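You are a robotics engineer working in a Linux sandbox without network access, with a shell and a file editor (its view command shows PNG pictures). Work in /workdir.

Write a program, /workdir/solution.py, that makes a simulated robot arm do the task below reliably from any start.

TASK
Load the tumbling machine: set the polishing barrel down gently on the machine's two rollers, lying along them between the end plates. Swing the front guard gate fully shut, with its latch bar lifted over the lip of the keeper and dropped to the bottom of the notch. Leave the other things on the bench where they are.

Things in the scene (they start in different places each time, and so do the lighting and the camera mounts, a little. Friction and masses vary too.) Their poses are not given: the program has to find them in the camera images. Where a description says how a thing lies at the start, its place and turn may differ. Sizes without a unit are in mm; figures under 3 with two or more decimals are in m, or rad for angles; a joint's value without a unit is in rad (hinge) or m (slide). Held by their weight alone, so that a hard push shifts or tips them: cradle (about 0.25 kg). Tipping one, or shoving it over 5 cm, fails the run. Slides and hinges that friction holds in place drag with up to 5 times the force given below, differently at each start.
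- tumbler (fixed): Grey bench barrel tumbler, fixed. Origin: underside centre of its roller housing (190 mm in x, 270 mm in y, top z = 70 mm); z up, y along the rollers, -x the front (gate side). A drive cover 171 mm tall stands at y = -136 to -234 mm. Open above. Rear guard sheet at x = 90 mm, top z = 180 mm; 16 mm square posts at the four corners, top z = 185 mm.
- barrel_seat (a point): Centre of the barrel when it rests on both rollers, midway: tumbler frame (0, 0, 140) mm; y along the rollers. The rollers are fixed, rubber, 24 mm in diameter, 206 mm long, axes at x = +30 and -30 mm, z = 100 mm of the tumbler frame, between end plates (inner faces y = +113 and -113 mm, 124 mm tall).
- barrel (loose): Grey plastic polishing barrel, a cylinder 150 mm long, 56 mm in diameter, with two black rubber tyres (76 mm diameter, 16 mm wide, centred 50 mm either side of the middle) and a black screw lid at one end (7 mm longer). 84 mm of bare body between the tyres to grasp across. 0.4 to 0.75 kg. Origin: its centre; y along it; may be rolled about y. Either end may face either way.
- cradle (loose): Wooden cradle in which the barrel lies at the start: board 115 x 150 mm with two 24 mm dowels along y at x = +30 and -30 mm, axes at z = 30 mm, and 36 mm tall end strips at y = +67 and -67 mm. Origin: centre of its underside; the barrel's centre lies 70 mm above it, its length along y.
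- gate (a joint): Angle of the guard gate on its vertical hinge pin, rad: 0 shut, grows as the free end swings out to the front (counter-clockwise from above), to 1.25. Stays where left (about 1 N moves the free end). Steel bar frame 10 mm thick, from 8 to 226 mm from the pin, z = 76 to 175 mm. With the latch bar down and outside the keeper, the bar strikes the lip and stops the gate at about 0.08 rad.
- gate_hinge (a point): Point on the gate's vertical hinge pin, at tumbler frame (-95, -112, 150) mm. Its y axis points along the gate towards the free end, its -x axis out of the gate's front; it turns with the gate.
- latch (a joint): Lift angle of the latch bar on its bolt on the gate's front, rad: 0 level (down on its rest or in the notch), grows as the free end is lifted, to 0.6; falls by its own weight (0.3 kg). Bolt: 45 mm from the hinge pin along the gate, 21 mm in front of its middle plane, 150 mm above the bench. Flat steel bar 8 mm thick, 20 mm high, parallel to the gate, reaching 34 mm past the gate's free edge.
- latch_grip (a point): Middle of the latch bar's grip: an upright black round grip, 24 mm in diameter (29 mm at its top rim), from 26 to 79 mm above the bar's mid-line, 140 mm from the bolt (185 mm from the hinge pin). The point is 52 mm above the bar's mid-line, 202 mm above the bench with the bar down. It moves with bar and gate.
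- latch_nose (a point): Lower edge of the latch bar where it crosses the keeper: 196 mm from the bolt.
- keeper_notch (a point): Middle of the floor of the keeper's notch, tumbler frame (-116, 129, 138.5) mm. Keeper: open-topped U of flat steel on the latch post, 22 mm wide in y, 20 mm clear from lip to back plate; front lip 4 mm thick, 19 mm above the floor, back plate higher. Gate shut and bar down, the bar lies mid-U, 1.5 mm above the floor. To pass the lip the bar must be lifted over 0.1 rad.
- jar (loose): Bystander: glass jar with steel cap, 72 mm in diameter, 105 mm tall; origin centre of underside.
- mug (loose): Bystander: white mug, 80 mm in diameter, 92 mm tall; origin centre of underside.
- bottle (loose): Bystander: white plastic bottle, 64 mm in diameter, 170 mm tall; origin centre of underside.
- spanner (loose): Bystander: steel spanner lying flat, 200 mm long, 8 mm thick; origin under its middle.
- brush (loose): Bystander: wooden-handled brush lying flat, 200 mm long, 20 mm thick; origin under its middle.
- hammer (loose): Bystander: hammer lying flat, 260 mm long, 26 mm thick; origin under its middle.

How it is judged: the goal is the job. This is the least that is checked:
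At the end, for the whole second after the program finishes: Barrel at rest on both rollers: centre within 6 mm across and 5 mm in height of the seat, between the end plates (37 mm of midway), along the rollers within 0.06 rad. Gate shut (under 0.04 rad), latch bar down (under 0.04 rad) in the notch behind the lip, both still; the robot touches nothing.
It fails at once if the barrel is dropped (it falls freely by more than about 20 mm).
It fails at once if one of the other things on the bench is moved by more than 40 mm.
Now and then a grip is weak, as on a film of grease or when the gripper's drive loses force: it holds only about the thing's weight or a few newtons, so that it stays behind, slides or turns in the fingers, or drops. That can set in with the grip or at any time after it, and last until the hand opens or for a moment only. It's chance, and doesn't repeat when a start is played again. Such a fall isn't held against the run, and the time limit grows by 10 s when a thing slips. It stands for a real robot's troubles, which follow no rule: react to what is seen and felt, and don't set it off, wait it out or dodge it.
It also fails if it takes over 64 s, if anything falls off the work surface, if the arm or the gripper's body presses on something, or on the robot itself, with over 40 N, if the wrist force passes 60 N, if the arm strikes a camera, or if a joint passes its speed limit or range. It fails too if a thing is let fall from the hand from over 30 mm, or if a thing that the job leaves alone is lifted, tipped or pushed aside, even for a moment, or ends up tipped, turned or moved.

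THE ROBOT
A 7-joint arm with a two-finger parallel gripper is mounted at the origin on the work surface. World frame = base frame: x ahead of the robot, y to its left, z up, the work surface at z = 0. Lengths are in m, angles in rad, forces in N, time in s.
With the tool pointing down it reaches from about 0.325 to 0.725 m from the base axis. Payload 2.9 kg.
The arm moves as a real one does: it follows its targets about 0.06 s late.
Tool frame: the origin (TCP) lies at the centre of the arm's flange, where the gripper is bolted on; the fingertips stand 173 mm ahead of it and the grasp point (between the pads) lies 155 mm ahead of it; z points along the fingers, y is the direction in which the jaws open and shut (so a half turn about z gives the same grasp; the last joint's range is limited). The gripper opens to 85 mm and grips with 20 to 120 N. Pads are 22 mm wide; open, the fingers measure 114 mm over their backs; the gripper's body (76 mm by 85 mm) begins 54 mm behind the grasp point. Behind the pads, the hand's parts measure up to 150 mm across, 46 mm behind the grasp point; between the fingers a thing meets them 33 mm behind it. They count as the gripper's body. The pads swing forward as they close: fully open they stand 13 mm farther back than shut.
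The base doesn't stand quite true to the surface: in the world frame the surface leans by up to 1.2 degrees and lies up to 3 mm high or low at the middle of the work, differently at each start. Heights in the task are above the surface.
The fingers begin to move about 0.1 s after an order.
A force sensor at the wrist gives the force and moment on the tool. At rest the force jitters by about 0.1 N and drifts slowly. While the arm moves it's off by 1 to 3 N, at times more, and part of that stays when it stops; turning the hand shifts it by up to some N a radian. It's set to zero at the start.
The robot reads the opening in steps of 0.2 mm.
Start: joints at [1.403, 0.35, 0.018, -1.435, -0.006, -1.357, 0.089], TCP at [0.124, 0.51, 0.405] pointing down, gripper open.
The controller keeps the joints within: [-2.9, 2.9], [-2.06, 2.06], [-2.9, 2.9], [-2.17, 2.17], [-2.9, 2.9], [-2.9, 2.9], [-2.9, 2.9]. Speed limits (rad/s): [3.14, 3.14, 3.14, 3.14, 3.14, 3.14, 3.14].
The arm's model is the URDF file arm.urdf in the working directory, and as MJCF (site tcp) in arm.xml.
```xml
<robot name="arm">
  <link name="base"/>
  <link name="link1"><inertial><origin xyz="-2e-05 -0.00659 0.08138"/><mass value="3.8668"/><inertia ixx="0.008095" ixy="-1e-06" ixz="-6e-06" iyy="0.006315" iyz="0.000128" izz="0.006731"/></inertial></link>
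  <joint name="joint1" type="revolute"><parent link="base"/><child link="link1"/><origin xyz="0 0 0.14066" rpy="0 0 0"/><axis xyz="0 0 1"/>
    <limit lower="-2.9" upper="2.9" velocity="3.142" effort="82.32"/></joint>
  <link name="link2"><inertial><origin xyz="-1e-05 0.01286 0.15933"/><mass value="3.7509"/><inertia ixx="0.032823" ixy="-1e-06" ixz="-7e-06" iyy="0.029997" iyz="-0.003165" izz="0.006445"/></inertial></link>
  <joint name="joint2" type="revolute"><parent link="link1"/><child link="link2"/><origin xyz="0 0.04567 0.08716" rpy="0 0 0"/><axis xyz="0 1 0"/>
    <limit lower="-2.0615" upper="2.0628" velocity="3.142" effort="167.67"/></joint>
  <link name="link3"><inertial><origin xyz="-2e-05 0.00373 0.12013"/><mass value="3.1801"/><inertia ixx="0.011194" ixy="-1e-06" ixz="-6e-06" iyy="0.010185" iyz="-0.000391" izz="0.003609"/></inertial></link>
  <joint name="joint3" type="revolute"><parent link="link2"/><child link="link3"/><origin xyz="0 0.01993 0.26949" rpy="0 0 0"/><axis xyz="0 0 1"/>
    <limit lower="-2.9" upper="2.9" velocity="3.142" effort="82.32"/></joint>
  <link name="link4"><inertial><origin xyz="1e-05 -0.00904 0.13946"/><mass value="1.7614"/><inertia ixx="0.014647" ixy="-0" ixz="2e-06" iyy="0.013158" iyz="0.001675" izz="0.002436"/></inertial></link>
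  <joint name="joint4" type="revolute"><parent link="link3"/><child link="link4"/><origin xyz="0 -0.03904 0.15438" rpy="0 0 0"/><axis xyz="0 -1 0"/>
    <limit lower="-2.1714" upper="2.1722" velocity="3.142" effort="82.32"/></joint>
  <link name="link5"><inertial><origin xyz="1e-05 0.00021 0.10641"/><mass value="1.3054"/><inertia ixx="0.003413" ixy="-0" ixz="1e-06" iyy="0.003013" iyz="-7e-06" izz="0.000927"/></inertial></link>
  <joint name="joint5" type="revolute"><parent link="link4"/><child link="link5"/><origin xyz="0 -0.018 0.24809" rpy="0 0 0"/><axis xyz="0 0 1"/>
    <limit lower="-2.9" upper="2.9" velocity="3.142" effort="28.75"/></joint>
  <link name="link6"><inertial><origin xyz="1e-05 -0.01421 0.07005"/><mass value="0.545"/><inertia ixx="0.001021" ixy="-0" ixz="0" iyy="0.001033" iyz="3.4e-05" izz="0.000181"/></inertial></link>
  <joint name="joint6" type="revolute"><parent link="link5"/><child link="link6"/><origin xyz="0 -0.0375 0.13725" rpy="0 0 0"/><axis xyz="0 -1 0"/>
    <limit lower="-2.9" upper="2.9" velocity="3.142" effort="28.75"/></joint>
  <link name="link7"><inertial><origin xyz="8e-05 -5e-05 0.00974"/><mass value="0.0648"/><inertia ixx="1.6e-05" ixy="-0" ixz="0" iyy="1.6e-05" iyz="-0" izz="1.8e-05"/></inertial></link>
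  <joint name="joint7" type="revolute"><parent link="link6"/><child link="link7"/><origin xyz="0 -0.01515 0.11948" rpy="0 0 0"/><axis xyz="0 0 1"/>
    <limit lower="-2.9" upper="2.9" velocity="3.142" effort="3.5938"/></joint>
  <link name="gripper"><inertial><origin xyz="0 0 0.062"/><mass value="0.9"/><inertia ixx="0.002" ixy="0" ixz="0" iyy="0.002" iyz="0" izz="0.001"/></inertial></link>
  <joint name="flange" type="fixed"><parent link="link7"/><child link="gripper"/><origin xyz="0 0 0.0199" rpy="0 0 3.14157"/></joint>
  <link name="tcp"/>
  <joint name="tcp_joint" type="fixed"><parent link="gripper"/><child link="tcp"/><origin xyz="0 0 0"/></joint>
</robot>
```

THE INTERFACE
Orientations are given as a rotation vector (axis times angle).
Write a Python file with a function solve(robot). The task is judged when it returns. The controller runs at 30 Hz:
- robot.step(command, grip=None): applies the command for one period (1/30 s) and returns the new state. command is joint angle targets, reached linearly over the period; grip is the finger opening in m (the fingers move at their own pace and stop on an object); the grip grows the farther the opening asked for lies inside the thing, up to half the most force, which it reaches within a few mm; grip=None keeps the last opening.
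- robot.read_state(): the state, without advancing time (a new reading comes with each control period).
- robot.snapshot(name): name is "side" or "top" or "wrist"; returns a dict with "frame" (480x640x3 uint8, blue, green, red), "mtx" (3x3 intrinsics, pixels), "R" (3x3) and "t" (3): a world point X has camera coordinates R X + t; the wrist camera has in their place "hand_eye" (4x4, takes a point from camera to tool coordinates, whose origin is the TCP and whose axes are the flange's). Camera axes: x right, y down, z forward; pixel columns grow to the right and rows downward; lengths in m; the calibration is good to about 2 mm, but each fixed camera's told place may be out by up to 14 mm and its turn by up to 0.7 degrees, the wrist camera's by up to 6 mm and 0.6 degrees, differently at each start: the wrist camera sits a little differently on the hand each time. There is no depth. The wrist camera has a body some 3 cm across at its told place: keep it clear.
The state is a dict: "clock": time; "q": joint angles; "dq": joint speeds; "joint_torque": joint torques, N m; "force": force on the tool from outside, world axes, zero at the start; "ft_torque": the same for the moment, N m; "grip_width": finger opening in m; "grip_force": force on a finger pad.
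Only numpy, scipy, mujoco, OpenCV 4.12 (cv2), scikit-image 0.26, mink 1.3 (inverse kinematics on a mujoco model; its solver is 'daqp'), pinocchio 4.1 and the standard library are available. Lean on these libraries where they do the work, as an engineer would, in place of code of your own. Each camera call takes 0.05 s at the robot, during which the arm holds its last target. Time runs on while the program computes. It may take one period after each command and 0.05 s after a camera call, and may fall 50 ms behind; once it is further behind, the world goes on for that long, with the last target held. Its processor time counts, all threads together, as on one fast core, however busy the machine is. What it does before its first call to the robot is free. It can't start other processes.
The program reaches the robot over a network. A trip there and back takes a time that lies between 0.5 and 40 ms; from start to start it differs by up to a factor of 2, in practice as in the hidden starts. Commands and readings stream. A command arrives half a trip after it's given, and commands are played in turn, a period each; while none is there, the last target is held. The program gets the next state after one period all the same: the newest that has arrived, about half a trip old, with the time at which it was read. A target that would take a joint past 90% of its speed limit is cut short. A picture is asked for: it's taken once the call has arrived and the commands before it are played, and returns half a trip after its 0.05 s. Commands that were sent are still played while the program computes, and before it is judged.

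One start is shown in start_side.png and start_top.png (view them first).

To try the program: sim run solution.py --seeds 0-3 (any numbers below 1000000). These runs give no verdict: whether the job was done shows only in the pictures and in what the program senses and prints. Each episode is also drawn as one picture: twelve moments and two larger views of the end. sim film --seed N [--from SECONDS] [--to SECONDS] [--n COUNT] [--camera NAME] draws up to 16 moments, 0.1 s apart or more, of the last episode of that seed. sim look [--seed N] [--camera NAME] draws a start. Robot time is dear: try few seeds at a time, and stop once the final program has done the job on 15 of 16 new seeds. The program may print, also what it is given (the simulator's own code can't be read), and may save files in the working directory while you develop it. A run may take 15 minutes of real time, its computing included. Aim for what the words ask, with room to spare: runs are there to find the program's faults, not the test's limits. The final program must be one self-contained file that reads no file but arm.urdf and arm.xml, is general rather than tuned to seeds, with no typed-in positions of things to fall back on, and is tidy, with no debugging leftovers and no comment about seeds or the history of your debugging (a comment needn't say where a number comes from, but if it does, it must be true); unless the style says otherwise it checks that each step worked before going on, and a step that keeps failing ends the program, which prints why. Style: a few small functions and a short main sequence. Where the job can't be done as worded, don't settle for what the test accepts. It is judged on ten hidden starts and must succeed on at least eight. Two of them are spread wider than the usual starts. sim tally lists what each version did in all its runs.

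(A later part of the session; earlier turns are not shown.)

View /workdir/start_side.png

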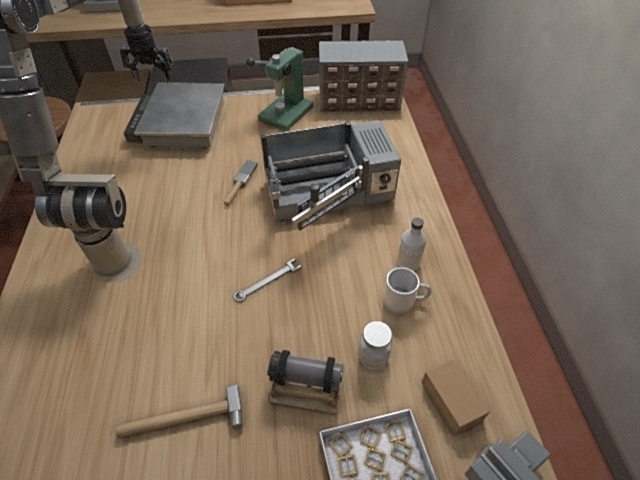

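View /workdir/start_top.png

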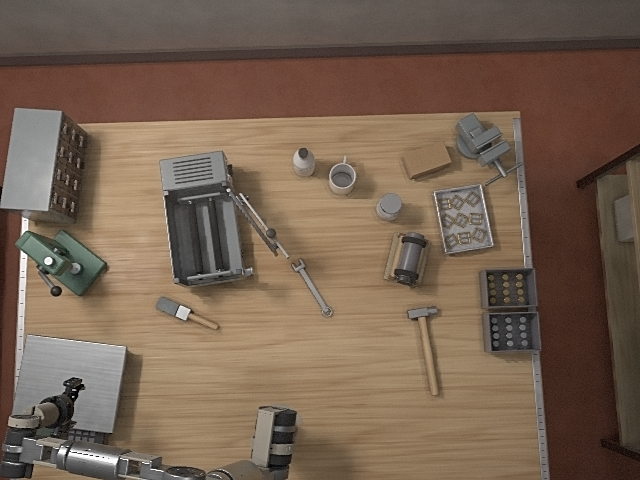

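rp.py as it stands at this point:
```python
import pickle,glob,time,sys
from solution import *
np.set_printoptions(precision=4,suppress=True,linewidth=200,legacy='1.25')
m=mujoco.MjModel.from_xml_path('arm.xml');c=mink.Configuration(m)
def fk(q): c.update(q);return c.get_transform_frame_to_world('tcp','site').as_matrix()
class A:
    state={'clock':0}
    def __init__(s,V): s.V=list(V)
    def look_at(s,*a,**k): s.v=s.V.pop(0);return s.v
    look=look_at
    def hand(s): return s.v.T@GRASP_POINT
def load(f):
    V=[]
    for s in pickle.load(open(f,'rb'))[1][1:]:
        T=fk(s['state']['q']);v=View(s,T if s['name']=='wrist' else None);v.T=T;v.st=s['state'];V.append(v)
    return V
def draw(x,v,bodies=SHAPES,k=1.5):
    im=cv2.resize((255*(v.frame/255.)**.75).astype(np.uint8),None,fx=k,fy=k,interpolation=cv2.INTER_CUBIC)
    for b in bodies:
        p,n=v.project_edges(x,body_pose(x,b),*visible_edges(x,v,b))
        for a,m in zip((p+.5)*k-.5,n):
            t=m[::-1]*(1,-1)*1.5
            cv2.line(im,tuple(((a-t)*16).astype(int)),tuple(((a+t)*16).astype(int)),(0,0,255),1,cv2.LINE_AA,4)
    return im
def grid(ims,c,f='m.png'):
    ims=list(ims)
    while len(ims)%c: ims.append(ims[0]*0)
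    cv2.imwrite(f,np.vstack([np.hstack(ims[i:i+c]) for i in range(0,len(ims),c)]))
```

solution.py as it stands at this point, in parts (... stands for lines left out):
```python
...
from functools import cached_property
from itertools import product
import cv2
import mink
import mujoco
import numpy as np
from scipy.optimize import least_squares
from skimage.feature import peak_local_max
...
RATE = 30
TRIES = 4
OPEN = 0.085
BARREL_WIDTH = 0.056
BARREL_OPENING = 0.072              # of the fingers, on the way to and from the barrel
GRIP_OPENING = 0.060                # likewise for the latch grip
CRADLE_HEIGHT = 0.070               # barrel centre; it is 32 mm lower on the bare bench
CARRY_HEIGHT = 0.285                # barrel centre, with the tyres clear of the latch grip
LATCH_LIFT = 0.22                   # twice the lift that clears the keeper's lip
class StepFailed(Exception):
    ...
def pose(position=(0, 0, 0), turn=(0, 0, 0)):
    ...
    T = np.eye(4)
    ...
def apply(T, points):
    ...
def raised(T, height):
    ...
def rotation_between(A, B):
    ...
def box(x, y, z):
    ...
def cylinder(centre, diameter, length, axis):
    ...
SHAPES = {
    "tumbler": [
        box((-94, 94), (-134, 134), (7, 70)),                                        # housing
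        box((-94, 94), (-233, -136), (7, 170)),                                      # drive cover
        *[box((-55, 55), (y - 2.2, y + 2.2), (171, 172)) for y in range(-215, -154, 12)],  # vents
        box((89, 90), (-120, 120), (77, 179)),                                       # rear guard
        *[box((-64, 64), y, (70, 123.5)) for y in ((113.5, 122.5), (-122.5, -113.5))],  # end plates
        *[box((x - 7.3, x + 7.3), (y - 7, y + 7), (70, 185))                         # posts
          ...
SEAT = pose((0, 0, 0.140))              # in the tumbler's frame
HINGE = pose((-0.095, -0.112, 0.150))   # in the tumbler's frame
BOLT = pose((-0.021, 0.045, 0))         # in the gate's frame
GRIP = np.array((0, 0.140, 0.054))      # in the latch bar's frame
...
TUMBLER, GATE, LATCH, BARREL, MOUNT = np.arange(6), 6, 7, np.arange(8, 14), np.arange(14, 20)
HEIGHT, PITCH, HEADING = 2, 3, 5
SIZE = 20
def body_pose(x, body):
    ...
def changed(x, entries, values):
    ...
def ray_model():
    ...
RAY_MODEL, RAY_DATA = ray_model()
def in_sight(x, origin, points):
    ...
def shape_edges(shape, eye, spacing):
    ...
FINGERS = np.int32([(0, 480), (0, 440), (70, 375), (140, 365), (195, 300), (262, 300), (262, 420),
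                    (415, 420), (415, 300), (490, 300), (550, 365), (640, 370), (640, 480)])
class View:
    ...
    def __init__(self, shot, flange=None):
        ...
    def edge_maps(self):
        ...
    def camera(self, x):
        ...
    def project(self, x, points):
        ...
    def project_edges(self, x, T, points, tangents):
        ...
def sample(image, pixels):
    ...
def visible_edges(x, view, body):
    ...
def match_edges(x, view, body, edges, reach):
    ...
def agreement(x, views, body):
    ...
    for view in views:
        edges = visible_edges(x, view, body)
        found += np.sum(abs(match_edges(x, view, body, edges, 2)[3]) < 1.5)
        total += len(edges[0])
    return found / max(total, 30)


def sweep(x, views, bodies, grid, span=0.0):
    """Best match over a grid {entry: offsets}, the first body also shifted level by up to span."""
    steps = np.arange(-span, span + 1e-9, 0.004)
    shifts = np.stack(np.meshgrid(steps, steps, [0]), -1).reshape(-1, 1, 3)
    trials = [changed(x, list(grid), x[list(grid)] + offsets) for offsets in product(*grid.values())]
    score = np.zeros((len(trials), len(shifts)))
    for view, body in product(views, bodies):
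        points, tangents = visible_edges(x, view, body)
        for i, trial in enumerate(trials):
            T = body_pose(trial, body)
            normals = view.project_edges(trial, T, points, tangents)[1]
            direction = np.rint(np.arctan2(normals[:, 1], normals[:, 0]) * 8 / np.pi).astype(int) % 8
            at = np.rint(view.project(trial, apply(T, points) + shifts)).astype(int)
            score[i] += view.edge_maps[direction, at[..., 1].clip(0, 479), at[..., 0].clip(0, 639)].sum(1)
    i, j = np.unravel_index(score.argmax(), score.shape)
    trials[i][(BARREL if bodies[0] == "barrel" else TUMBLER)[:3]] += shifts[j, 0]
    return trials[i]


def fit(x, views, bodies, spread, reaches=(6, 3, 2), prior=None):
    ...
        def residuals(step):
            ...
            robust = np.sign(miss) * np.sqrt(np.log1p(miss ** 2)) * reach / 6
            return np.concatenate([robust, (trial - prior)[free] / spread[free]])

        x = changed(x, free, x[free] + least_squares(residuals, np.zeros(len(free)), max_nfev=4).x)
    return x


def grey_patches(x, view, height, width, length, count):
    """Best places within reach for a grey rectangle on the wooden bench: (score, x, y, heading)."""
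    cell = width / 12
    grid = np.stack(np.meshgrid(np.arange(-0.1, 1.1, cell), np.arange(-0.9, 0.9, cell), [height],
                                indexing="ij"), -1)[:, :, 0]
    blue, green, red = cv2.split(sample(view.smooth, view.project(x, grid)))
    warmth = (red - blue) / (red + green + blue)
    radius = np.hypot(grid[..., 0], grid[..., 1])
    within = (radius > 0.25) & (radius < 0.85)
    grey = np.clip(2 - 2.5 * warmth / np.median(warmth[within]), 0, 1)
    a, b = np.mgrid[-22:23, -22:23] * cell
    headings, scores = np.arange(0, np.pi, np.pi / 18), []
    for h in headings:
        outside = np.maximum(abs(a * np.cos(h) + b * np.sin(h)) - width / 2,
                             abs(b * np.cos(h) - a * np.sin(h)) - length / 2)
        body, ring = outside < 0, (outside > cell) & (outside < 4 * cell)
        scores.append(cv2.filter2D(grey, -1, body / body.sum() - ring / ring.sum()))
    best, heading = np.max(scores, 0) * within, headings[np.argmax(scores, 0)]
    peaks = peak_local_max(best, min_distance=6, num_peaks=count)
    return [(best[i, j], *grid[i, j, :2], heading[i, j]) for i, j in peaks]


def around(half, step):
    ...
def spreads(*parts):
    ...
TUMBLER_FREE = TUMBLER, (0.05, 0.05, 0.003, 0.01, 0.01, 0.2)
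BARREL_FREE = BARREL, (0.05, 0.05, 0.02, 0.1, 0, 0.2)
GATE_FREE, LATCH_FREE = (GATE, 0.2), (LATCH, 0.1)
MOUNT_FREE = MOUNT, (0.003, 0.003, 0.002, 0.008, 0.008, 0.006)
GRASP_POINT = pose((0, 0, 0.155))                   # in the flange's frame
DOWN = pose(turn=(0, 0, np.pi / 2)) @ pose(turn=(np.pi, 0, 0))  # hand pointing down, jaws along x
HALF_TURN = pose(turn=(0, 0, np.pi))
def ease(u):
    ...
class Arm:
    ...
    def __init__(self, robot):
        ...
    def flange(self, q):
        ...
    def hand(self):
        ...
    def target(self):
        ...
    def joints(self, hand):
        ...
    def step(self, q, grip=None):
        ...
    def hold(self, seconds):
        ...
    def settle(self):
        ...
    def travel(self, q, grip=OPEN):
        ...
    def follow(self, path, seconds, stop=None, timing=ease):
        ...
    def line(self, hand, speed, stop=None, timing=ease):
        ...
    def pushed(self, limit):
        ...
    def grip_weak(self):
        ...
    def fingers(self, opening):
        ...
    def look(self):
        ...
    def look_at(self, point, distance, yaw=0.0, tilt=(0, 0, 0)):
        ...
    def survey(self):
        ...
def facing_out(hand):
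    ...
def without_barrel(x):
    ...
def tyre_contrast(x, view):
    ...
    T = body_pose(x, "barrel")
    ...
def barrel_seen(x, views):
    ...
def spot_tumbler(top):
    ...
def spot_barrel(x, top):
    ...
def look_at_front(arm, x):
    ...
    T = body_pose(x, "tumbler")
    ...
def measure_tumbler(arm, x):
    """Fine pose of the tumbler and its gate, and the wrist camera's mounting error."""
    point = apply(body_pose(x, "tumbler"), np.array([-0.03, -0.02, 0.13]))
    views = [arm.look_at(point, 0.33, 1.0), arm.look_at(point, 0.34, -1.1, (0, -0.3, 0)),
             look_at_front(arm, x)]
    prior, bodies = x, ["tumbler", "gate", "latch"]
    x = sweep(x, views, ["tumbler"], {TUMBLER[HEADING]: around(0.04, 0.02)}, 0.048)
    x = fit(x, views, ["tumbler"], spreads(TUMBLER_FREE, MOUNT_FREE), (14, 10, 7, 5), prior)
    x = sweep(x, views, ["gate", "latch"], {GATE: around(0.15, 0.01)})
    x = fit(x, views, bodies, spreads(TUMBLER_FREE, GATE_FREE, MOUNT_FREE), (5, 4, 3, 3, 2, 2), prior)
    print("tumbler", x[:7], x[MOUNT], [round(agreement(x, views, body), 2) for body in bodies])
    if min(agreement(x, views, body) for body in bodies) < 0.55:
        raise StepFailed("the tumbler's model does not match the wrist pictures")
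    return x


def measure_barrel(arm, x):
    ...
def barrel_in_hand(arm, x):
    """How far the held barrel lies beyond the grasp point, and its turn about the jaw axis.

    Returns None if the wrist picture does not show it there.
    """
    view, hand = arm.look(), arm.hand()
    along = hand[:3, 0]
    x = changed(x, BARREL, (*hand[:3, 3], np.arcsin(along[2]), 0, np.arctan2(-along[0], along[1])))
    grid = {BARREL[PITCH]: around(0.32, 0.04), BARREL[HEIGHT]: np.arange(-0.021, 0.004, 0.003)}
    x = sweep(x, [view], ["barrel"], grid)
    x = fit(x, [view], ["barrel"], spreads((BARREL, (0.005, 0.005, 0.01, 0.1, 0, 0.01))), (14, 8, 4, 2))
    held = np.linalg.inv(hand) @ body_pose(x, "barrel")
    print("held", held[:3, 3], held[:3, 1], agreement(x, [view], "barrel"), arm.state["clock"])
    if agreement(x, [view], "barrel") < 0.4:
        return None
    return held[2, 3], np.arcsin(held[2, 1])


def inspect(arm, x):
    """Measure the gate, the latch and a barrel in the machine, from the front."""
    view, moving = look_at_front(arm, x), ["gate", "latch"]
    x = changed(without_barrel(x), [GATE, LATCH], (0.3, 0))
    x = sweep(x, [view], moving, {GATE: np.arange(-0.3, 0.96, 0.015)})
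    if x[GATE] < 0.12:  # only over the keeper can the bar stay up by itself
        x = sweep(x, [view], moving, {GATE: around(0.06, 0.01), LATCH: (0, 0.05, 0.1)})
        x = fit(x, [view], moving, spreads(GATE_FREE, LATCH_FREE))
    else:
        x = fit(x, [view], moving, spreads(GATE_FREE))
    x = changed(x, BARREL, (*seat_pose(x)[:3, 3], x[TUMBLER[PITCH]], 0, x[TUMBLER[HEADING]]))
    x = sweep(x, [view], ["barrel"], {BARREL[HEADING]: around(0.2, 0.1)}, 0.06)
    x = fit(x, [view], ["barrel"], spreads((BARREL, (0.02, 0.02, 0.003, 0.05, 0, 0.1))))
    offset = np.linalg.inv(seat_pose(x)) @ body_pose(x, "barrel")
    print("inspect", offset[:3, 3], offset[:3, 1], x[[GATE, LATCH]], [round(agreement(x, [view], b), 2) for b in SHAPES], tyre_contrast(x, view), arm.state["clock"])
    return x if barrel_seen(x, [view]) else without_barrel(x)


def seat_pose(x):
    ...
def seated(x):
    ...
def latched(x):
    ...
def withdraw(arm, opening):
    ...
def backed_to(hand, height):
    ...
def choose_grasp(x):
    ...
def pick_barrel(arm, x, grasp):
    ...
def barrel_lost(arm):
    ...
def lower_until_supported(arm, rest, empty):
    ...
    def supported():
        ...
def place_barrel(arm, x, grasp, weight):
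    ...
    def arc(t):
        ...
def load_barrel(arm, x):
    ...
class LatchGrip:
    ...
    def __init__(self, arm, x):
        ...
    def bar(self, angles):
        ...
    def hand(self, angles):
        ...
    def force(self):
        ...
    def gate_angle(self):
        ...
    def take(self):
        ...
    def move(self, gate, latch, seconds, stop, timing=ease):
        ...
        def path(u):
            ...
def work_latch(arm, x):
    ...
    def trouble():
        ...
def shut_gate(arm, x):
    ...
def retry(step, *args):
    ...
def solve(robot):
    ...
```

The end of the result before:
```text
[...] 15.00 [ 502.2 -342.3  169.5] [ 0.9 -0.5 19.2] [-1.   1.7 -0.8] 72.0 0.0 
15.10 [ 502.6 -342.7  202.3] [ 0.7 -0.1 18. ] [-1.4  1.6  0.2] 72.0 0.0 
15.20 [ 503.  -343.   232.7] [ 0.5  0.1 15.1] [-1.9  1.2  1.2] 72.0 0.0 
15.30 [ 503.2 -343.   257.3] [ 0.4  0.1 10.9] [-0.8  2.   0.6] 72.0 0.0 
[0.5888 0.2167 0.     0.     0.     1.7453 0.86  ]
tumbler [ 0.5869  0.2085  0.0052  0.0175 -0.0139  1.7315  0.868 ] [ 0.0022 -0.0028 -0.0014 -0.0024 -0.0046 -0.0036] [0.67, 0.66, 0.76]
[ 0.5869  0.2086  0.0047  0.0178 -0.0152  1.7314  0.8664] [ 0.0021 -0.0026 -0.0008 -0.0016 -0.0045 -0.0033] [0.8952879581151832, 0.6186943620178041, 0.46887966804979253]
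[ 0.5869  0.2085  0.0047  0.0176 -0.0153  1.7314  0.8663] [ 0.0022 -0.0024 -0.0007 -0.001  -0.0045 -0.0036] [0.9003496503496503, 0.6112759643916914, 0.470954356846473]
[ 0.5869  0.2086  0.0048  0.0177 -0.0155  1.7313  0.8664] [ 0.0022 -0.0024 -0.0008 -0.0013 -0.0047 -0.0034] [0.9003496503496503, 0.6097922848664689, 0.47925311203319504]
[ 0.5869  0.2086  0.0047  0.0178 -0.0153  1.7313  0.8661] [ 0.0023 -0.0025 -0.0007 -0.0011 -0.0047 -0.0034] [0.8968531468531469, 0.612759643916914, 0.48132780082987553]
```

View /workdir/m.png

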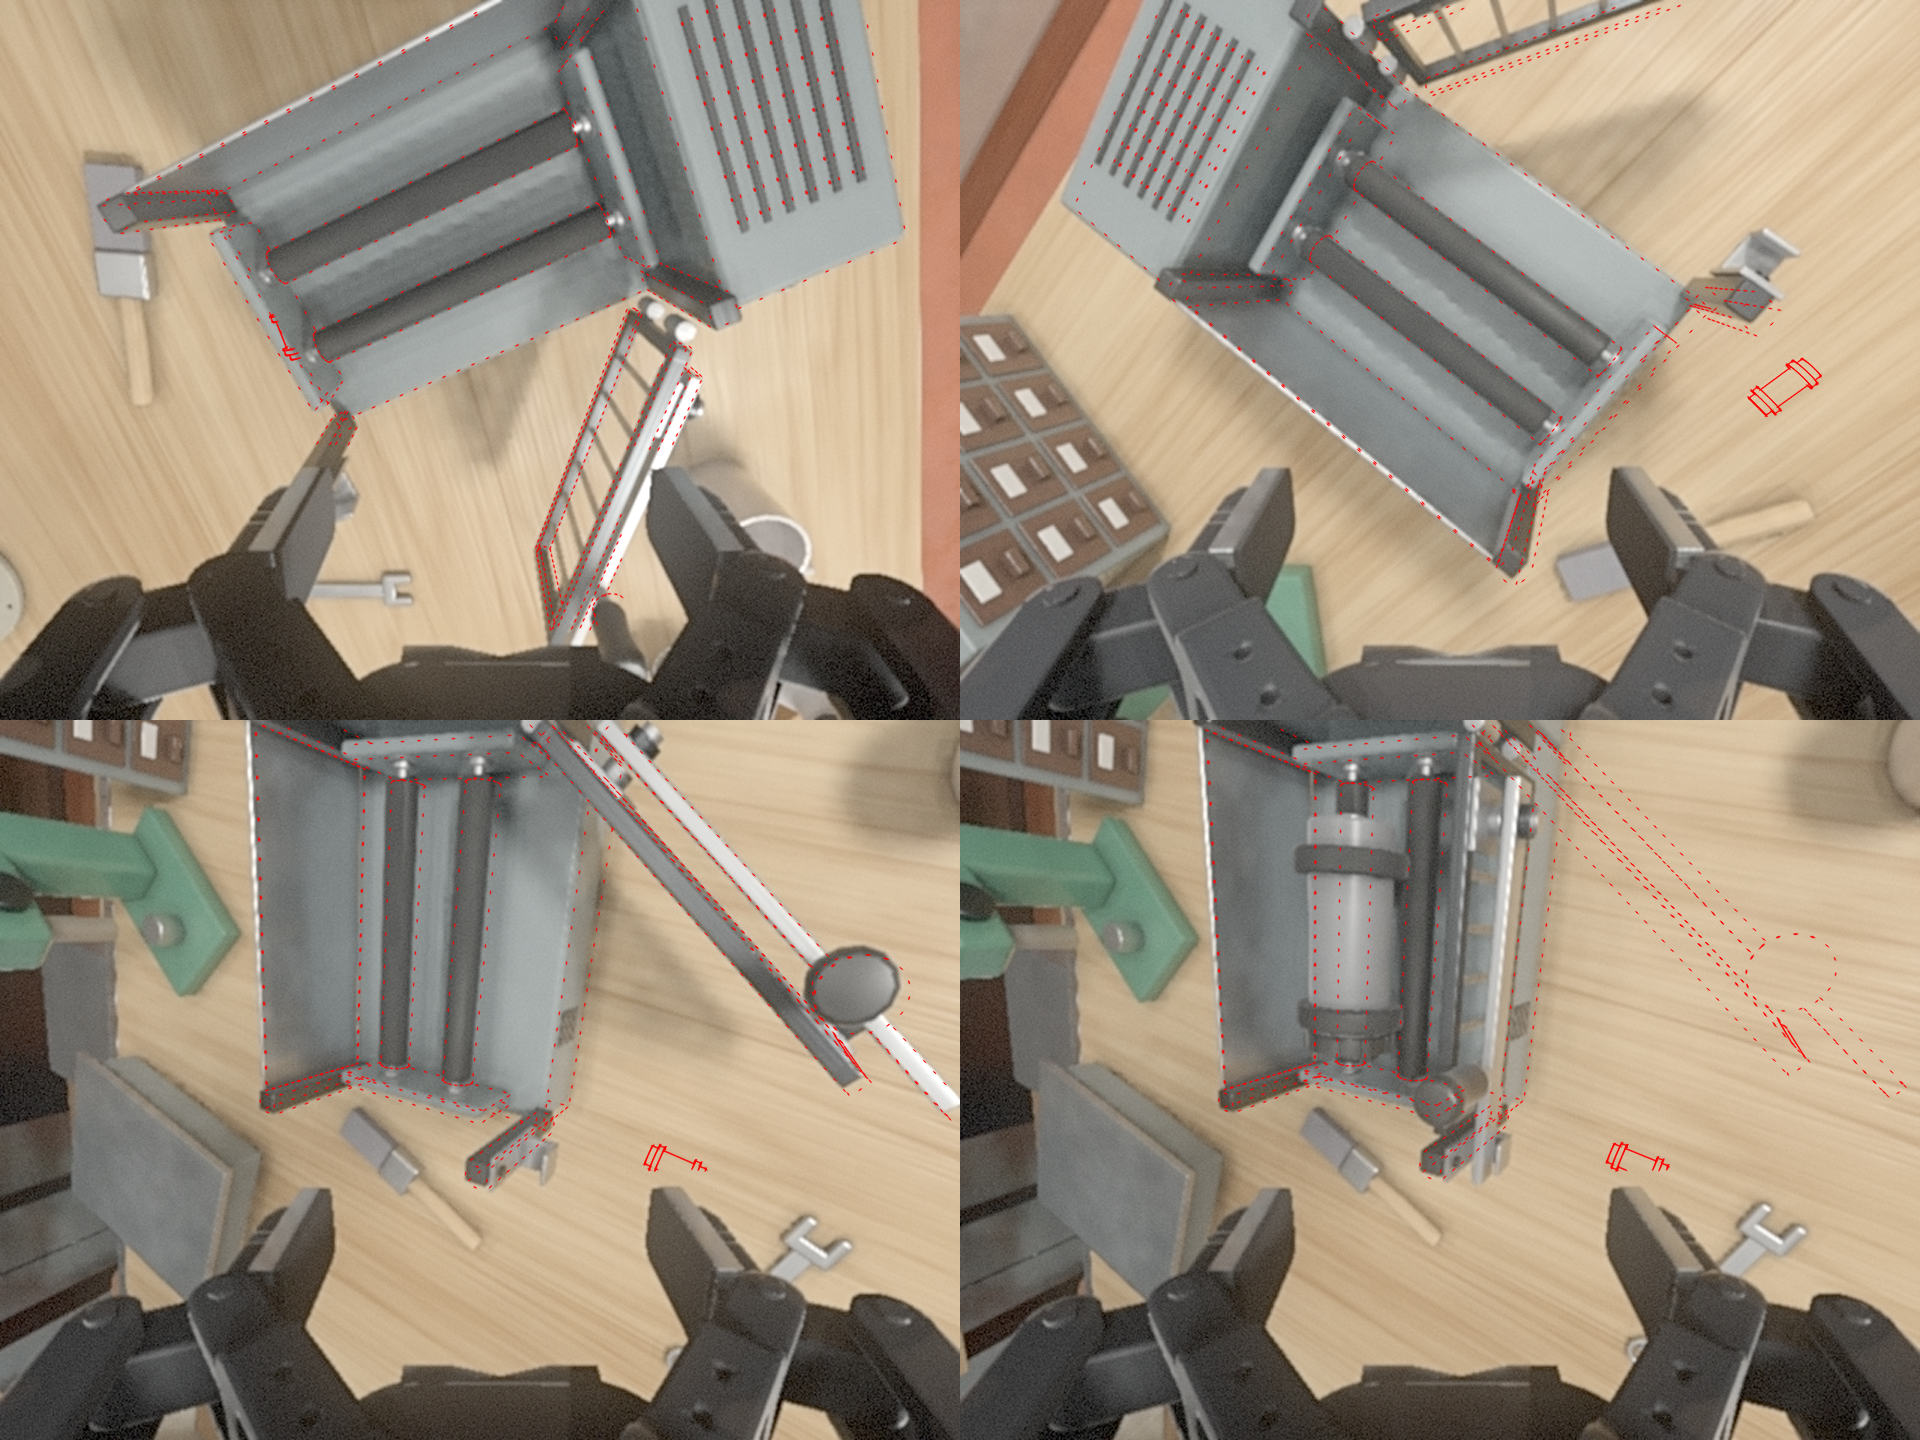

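```bash
cd /workdir; python - <<'E'
s=open('solution.py').read()
def rep(a,b):
    global s
    assert s.count(a)==1,a
    s=s.replace(a,b)
a=s.index("def fit(");b=s.index("def grey_patches")
s=s[:a]+'''def adjust(x, matches, spread, prior, tolerance):
    """Robust least squares on matched edges, over the entries of x that have a spread."""
    free = np.flatnonzero(spread)

    def residuals(step):
        trial = changed(x, free, x[free] + step)
        poses = {body: body_pose(trial, body) for body in {match[1] for match in matches}}
        miss = np.concatenate([((view.project(trial, apply(poses[body], points)) - at) * normals).sum(1)
                               for view, body, points, at, normals, _ in matches])
        robust = np.sign(miss) * tolerance * np.sqrt(np.log1p((miss / tolerance) ** 2))
        return np.concatenate([robust / 2, (trial - prior)[free] / spread[free]])

    return changed(x, free, x[free] + least_squares(residuals, np.zeros(len(free)), max_nfev=4).x)


def fit(x, views, bodies, spread, reaches=(6, 3, 2), prior=None):
    """Match edges and adjust x in turn, with the given search distances in pixels."""
    prior = x if prior is None else prior
    edges = [(view, body, visible_edges(x, view, body)) for view, body in product(views, bodies)]
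    for reach in reaches:
        matches = [(view, body, *match_edges(x, view, body, e, reach)) for view, body, e in edges]
        x = adjust(x, matches, spread, prior, reach / 3)
    return x


'''+s[b:]
rep('''    x = sweep(x, views, ["tumbler"], {TUMBLER[HEADING]: around(0.04, 0.02)}, 0.048)
    x = fit(x, views, ["tumbler"], spreads(TUMBLER_FREE, MOUNT_FREE), (14, 10, 7, 5), prior)
''','''    matches, span = [], 0.048
    for view in views:  # each on its own first: they disagree until the mounting error is known
        grid = {TUMBLER[HEADING]: around(0.04, 0.02), TUMBLER[HEIGHT]: around(0.006, 0.006)}
        x, span = sweep(x, [view], ["tumbler"], grid, span, 0.003), 0.03
        x = fit(x, [view], ["tumbler"], spreads((TUMBLER, 0.03)), (6, 4, 3))
        matches.append((view, "tumbler", *match_edges(x, view, "tumbler", visible_edges(x, view, "tumbler"), 2)))
    x = adjust(x, matches, spreads(TUMBLER_FREE, MOUNT_FREE), prior, 20)
''')
rep("(5, 4, 3, 3, 2, 2), prior","(4, 3, 3, 2, 2), prior")
rep("grid, span=0.0):","grid, span=0.0, step=0.004):")
rep("    steps = np.arange(-span, span + 1e-9, 0.004)\n","    steps = around(span, step)\n")
rep('''np.arange(-0.021, 0.004, 0.003)}
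    x = sweep(x, [view], ["barrel"], grid)''','''np.arange(-0.021, 0.004, 0.003)}
    x = sweep(x, [view], ["barrel"], grid, 0.003, 0.0015)''')
rep("(14, 8, 4, 2)","(10, 6, 4, 2)")
rep('''    if min(agreement(x, views, body) for body in bodies) < 0.55:''','''    print([round(agreement(x, [v], "tumbler"), 2) for v in views])
    if min(*(agreement(x, [view], "tumbler") for view in views), agreement(x, views, "latch")) < 0.55:''')
open('solution.py','w').write(s)
E
cat > t7.py <<'E'
from rp import *
import solution as S, io, contextlib
from multiprocessing import Pool
def run(f):
  out=io.StringIO()
  rng=np.random.default_rng(1)
  with contextlib.redirect_stdout(io.StringIO()):
    V=load(f);x0=spot_tumbler(V[0]);t=time.process_time();x=measure_tumbler(A(V[1:4]),x0);t=time.process_time()-t
    ag=[round(agreement(x,[v],'tumbler'),2) for v in V[1:4]]
    H=[barrel_in_hand(A([v]),x) for v in V[4:] if v.on_wrist and v.st['grip_width']<.06]
    y=inspect(A(V[-1:]),x)
    errs=[]
    for k in range(4):
        E=pose(rng.uniform(-.004,.004,3),rng.uniform(-.007,.007,3));W=load(f)[1:4]
        for v in W: v.told=v.told@E
        x1=x0.copy();x1[:2]+=rng.uniform(-.012,.012,2)
        try: z=measure_tumbler(A(W),x1);errs.append(np.linalg.norm((body_pose(z,'latch')-body_pose(x,'latch'))@np.r_[GRIP,1])*1000)
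        except StepFailed: errs.append(-1)
  print(f[5:12],'%.1f'%t,ag,np.round(errs,1),[np.round(h,3) if h else h for h in H],y[[GATE,LATCH]],seated(y),file=out,end='')
  return out.getvalue()
with Pool(4) as p:
    for r in p.map(run,sorted(glob.glob('data/r*'))):print(r)
E
OMP_NUM_THREADS=1 python t7.py
```

```text
r070257 2.7 [0.88, 0.84, 0.77] [0.5 1.1 1.3 1.5] [array([ 0.003, -0.01 ]), array([ 0.002, -0.011])] [0.0084 0.0039] True
r103419 2.0 [0.86, 0.82, 0.71] [0.5 0.9 1.1 1.2] [array([0.005, 0.002]), array([0.005, 0.005])] [-0.0019 -0.0138] True
r114210 2.7 [0.87, 0.84, 0.75] [0.5 1.  1.3 1.4] [array([ 0.   , -0.006]), array([ 0.001, -0.02 ])] [ 0.0057 -0.0013] True
r191540 2.0 [0.86, 0.88, 0.75] [0.6 1.6 1.5 1.6] [array([ 0.   , -0.018]), array([-0.   , -0.018])] [ 0.0081 -0.0116] True
r195896 2.6 [0.85, 0.88, 0.76] [0.4 1.1 1.3 1.5] [array([ 0.002, -0.007]), array([ 0.001, -0.007])] [ 0.0046 -0.0047] True
r302440 2.1 [0.87, 0.82, 0.75] [1.3 1.5 1.9 1.7] [array([ 0.003, -0.017]), array([ 0.002, -0.016])] [0.0184 0.0271] True
r303942 2.7 [0.85, 0.81, 0.77] [0.4 1.  1.1 1.3] [array([ 0.   , -0.018]), array([ 0.   , -0.004])] [0.0074 0.0028] True
r383804 2.0 [0.87, 0.87, 0.74] [0.5 0.9 1.2 1.2] [array([ 0.003, -0.02 ]), array([ 0.004, -0.026])] [ 0.0033 -0.0062] True
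r435310 1.9 [0.82, 0.81, 0.78] [0.6 1.2 1.5 1.6] [array([0.003, 0.019]), array([0.004, 0.009])] [0.0051 0.0028] True
r438457 2.3 [0.85, 0.84, 0.77] [0.6 1.3 1.4 1.5] [array([0.001, 0.001]), array([ 0.002, -0.   ])] [0.0143 0.011 ] True
r487519 2.1 [0.85, 0.84, 0.79] [0.6 1.1 1.3 1.4] [array([ 0.015, -0.009]), array([ 0.   , -0.016]), array([ 0.   , -0.021])] [0.0059 0.015 ] True
r489022 2.4 [0.83, 0.85, 0.7] [0.6 1.2 1.7 1.6] [array([-0.001, -0.004]), array([ 0.001, -0.001])] [0.0222 0.0145] True
r492098 2.0 [0.89, 0.87, 0.78] [0.5 1.  1.3 1.2] [array([ 0.019, -0.02 ]), array([0.001, 0.008]), array([ 0.   , -0.001])] [ 0.0102 -0.0091] True
r838572 2.3 [0.87, 0.89, 0.76] [0.4 1.  1.2 1.3] [array([0.002, 0.009]), array([0.001, 0.011])] [ 0.0097 -0.0081] True
r846923 2.0 [0.83, 0.82, 0.77] [0.5 0.9 1.3 1.1] [array([0.002, 0.002]), array([ 0.004, -0.01 ])] [ 0.0018 -0.0082] True
r869683 2.5 [0.84, 0.86, 0.73] [0.8 1.5 1.7 1.9] [array([0.017, 0.011]), array([ 0.003, -0.017]), array([ 0.002, -0.014])] [0.0066 0.0053] True
r965400 1.9 [0.87, 0.87, 0.77] [0.4 1.2 1.2 1.4] [array([ 0.001, -0.017]), array([ 0.001, -0.021])] [ 0.0084 -0.0015] True
r981578 2.0 [0.87, 0.85, 0.73] [0.4 1.  1.2 1.4] [array([ 0., -0.]), array([-0.   ,  0.007])] [ 0.0066 -0.0082] True
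```

```bash
cd /workdir; python - <<'E'
s=open('solution.py').read()
def rep(a,b):
    global s
    assert s.count(a)==1,a
    s=s.replace(a,b)
rep('''    x = changed(without_barrel(x), [GATE, LATCH], (0.3, 0))
''','''    x = changed(without_barrel(x), [GATE, LATCH], (0.3, 0))
    aligned = fit(x, [view], ["tumbler"], spreads((MOUNT, 0.005)), (4, 3, 2))
    view.told = view.camera(aligned) @ np.linalg.inv(pose(x[MOUNT[:3]], x[MOUNT[3:]]))
''')
rep('''from the front."""
    view, moving''','''against the machine's frame."""
    view, moving''')
open('solution.py','w').write(s)
E
cat > t8.py <<'E'
from rp import *
import io, contextlib
from multiprocessing import Pool
def run(f):
  with contextlib.redirect_stdout(io.StringIO()):
    V=load(f);x=measure_tumbler(A(V[1:4]),spot_tumbler(V[0]));y=inspect(A(V[-1:]),x)
  u,v=V[-1].project(y,apply(body_pose(y,'tumbler'),np.array([-.116,.129,.15]))).astype(int)
  im=cv2.resize((255*(V[-1].frame[v-45:v+30,u-40:u+40]/255.)**.7).astype(np.uint8),None,fx=4,fy=4,interpolation=cv2.INTER_CUBIC)
  cv2.putText(im,f[6:12]+' %.3f %.3f'%(y[GATE],y[LATCH]),(4,16),0,.5,(0,0,255))
  return f[5:12],y[[GATE,LATCH]],(np.linalg.inv(seat_pose(y))@body_pose(y,'barrel'))[:3,3]*1000,seated(y),im
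fs=sys.argv[1:] or sorted(glob.glob('data/r*'))
with Pool(4) as p: R=p.map(run,fs)
for r in R: print(*r[:4])
grid([r[4] for r in R],6)
E
OMP_NUM_THREADS=1 python t8.py
```

View /workdir/m.png

```text
r070257 [-0.003  -0.0098] [-1.0272 -0.6699  1.7772] True
r103419 [-0.0011 -0.0169] [ 0.7472 -1.0075 -0.5501] True
r114210 [ 0.0029 -0.0083] [-1.1537 -0.7739  0.774 ] True
r191540 [ 0.0016 -0.0133] [-0.9568  5.0535  2.1643] True
r195896 [ 0.0019 -0.0123] [-0.02   -1.3248  0.3122] True
r302440 [0.0012 0.005 ] [-1.4619 -4.3179  2.3607] True
r303942 [-0.0011 -0.0019] [-0.4526 -1.5522  1.6275] True
r383804 [-0.0025 -0.0166] [-6.9589 -1.9755  0.6354] True
r435310 [-0.0016 -0.0071] [-0.9571  0.4622  2.0371] True
r438457 [-0.002  -0.0067] [ 0.3089 -0.4179  0.7543] True
r487519 [0.0002 0.0012] [-0.7753 -1.3299  2.3354] True
r489022 [0.0071 0.0045] [-1.3066 -0.9766  1.3052] True
r492098 [ 0.0006 -0.014 ] [-1.3879 -0.1107  2.1136] True
r838572 [ 0.0009 -0.0165] [-1.6146 -1.2751  2.8051] True
r846923 [ 0.0028 -0.0082] [-1.4352 -0.2106  2.4352] True
r869683 [-0.0031 -0.0135] [-1.6434 -0.6476  1.2456] True
r965400 [ 0.001  -0.0105] [-1.7449 -1.5474  2.5489] True
r981578 [-0.0042 -0.0221] [ 0.2996 -0.337   1.1748] True
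```

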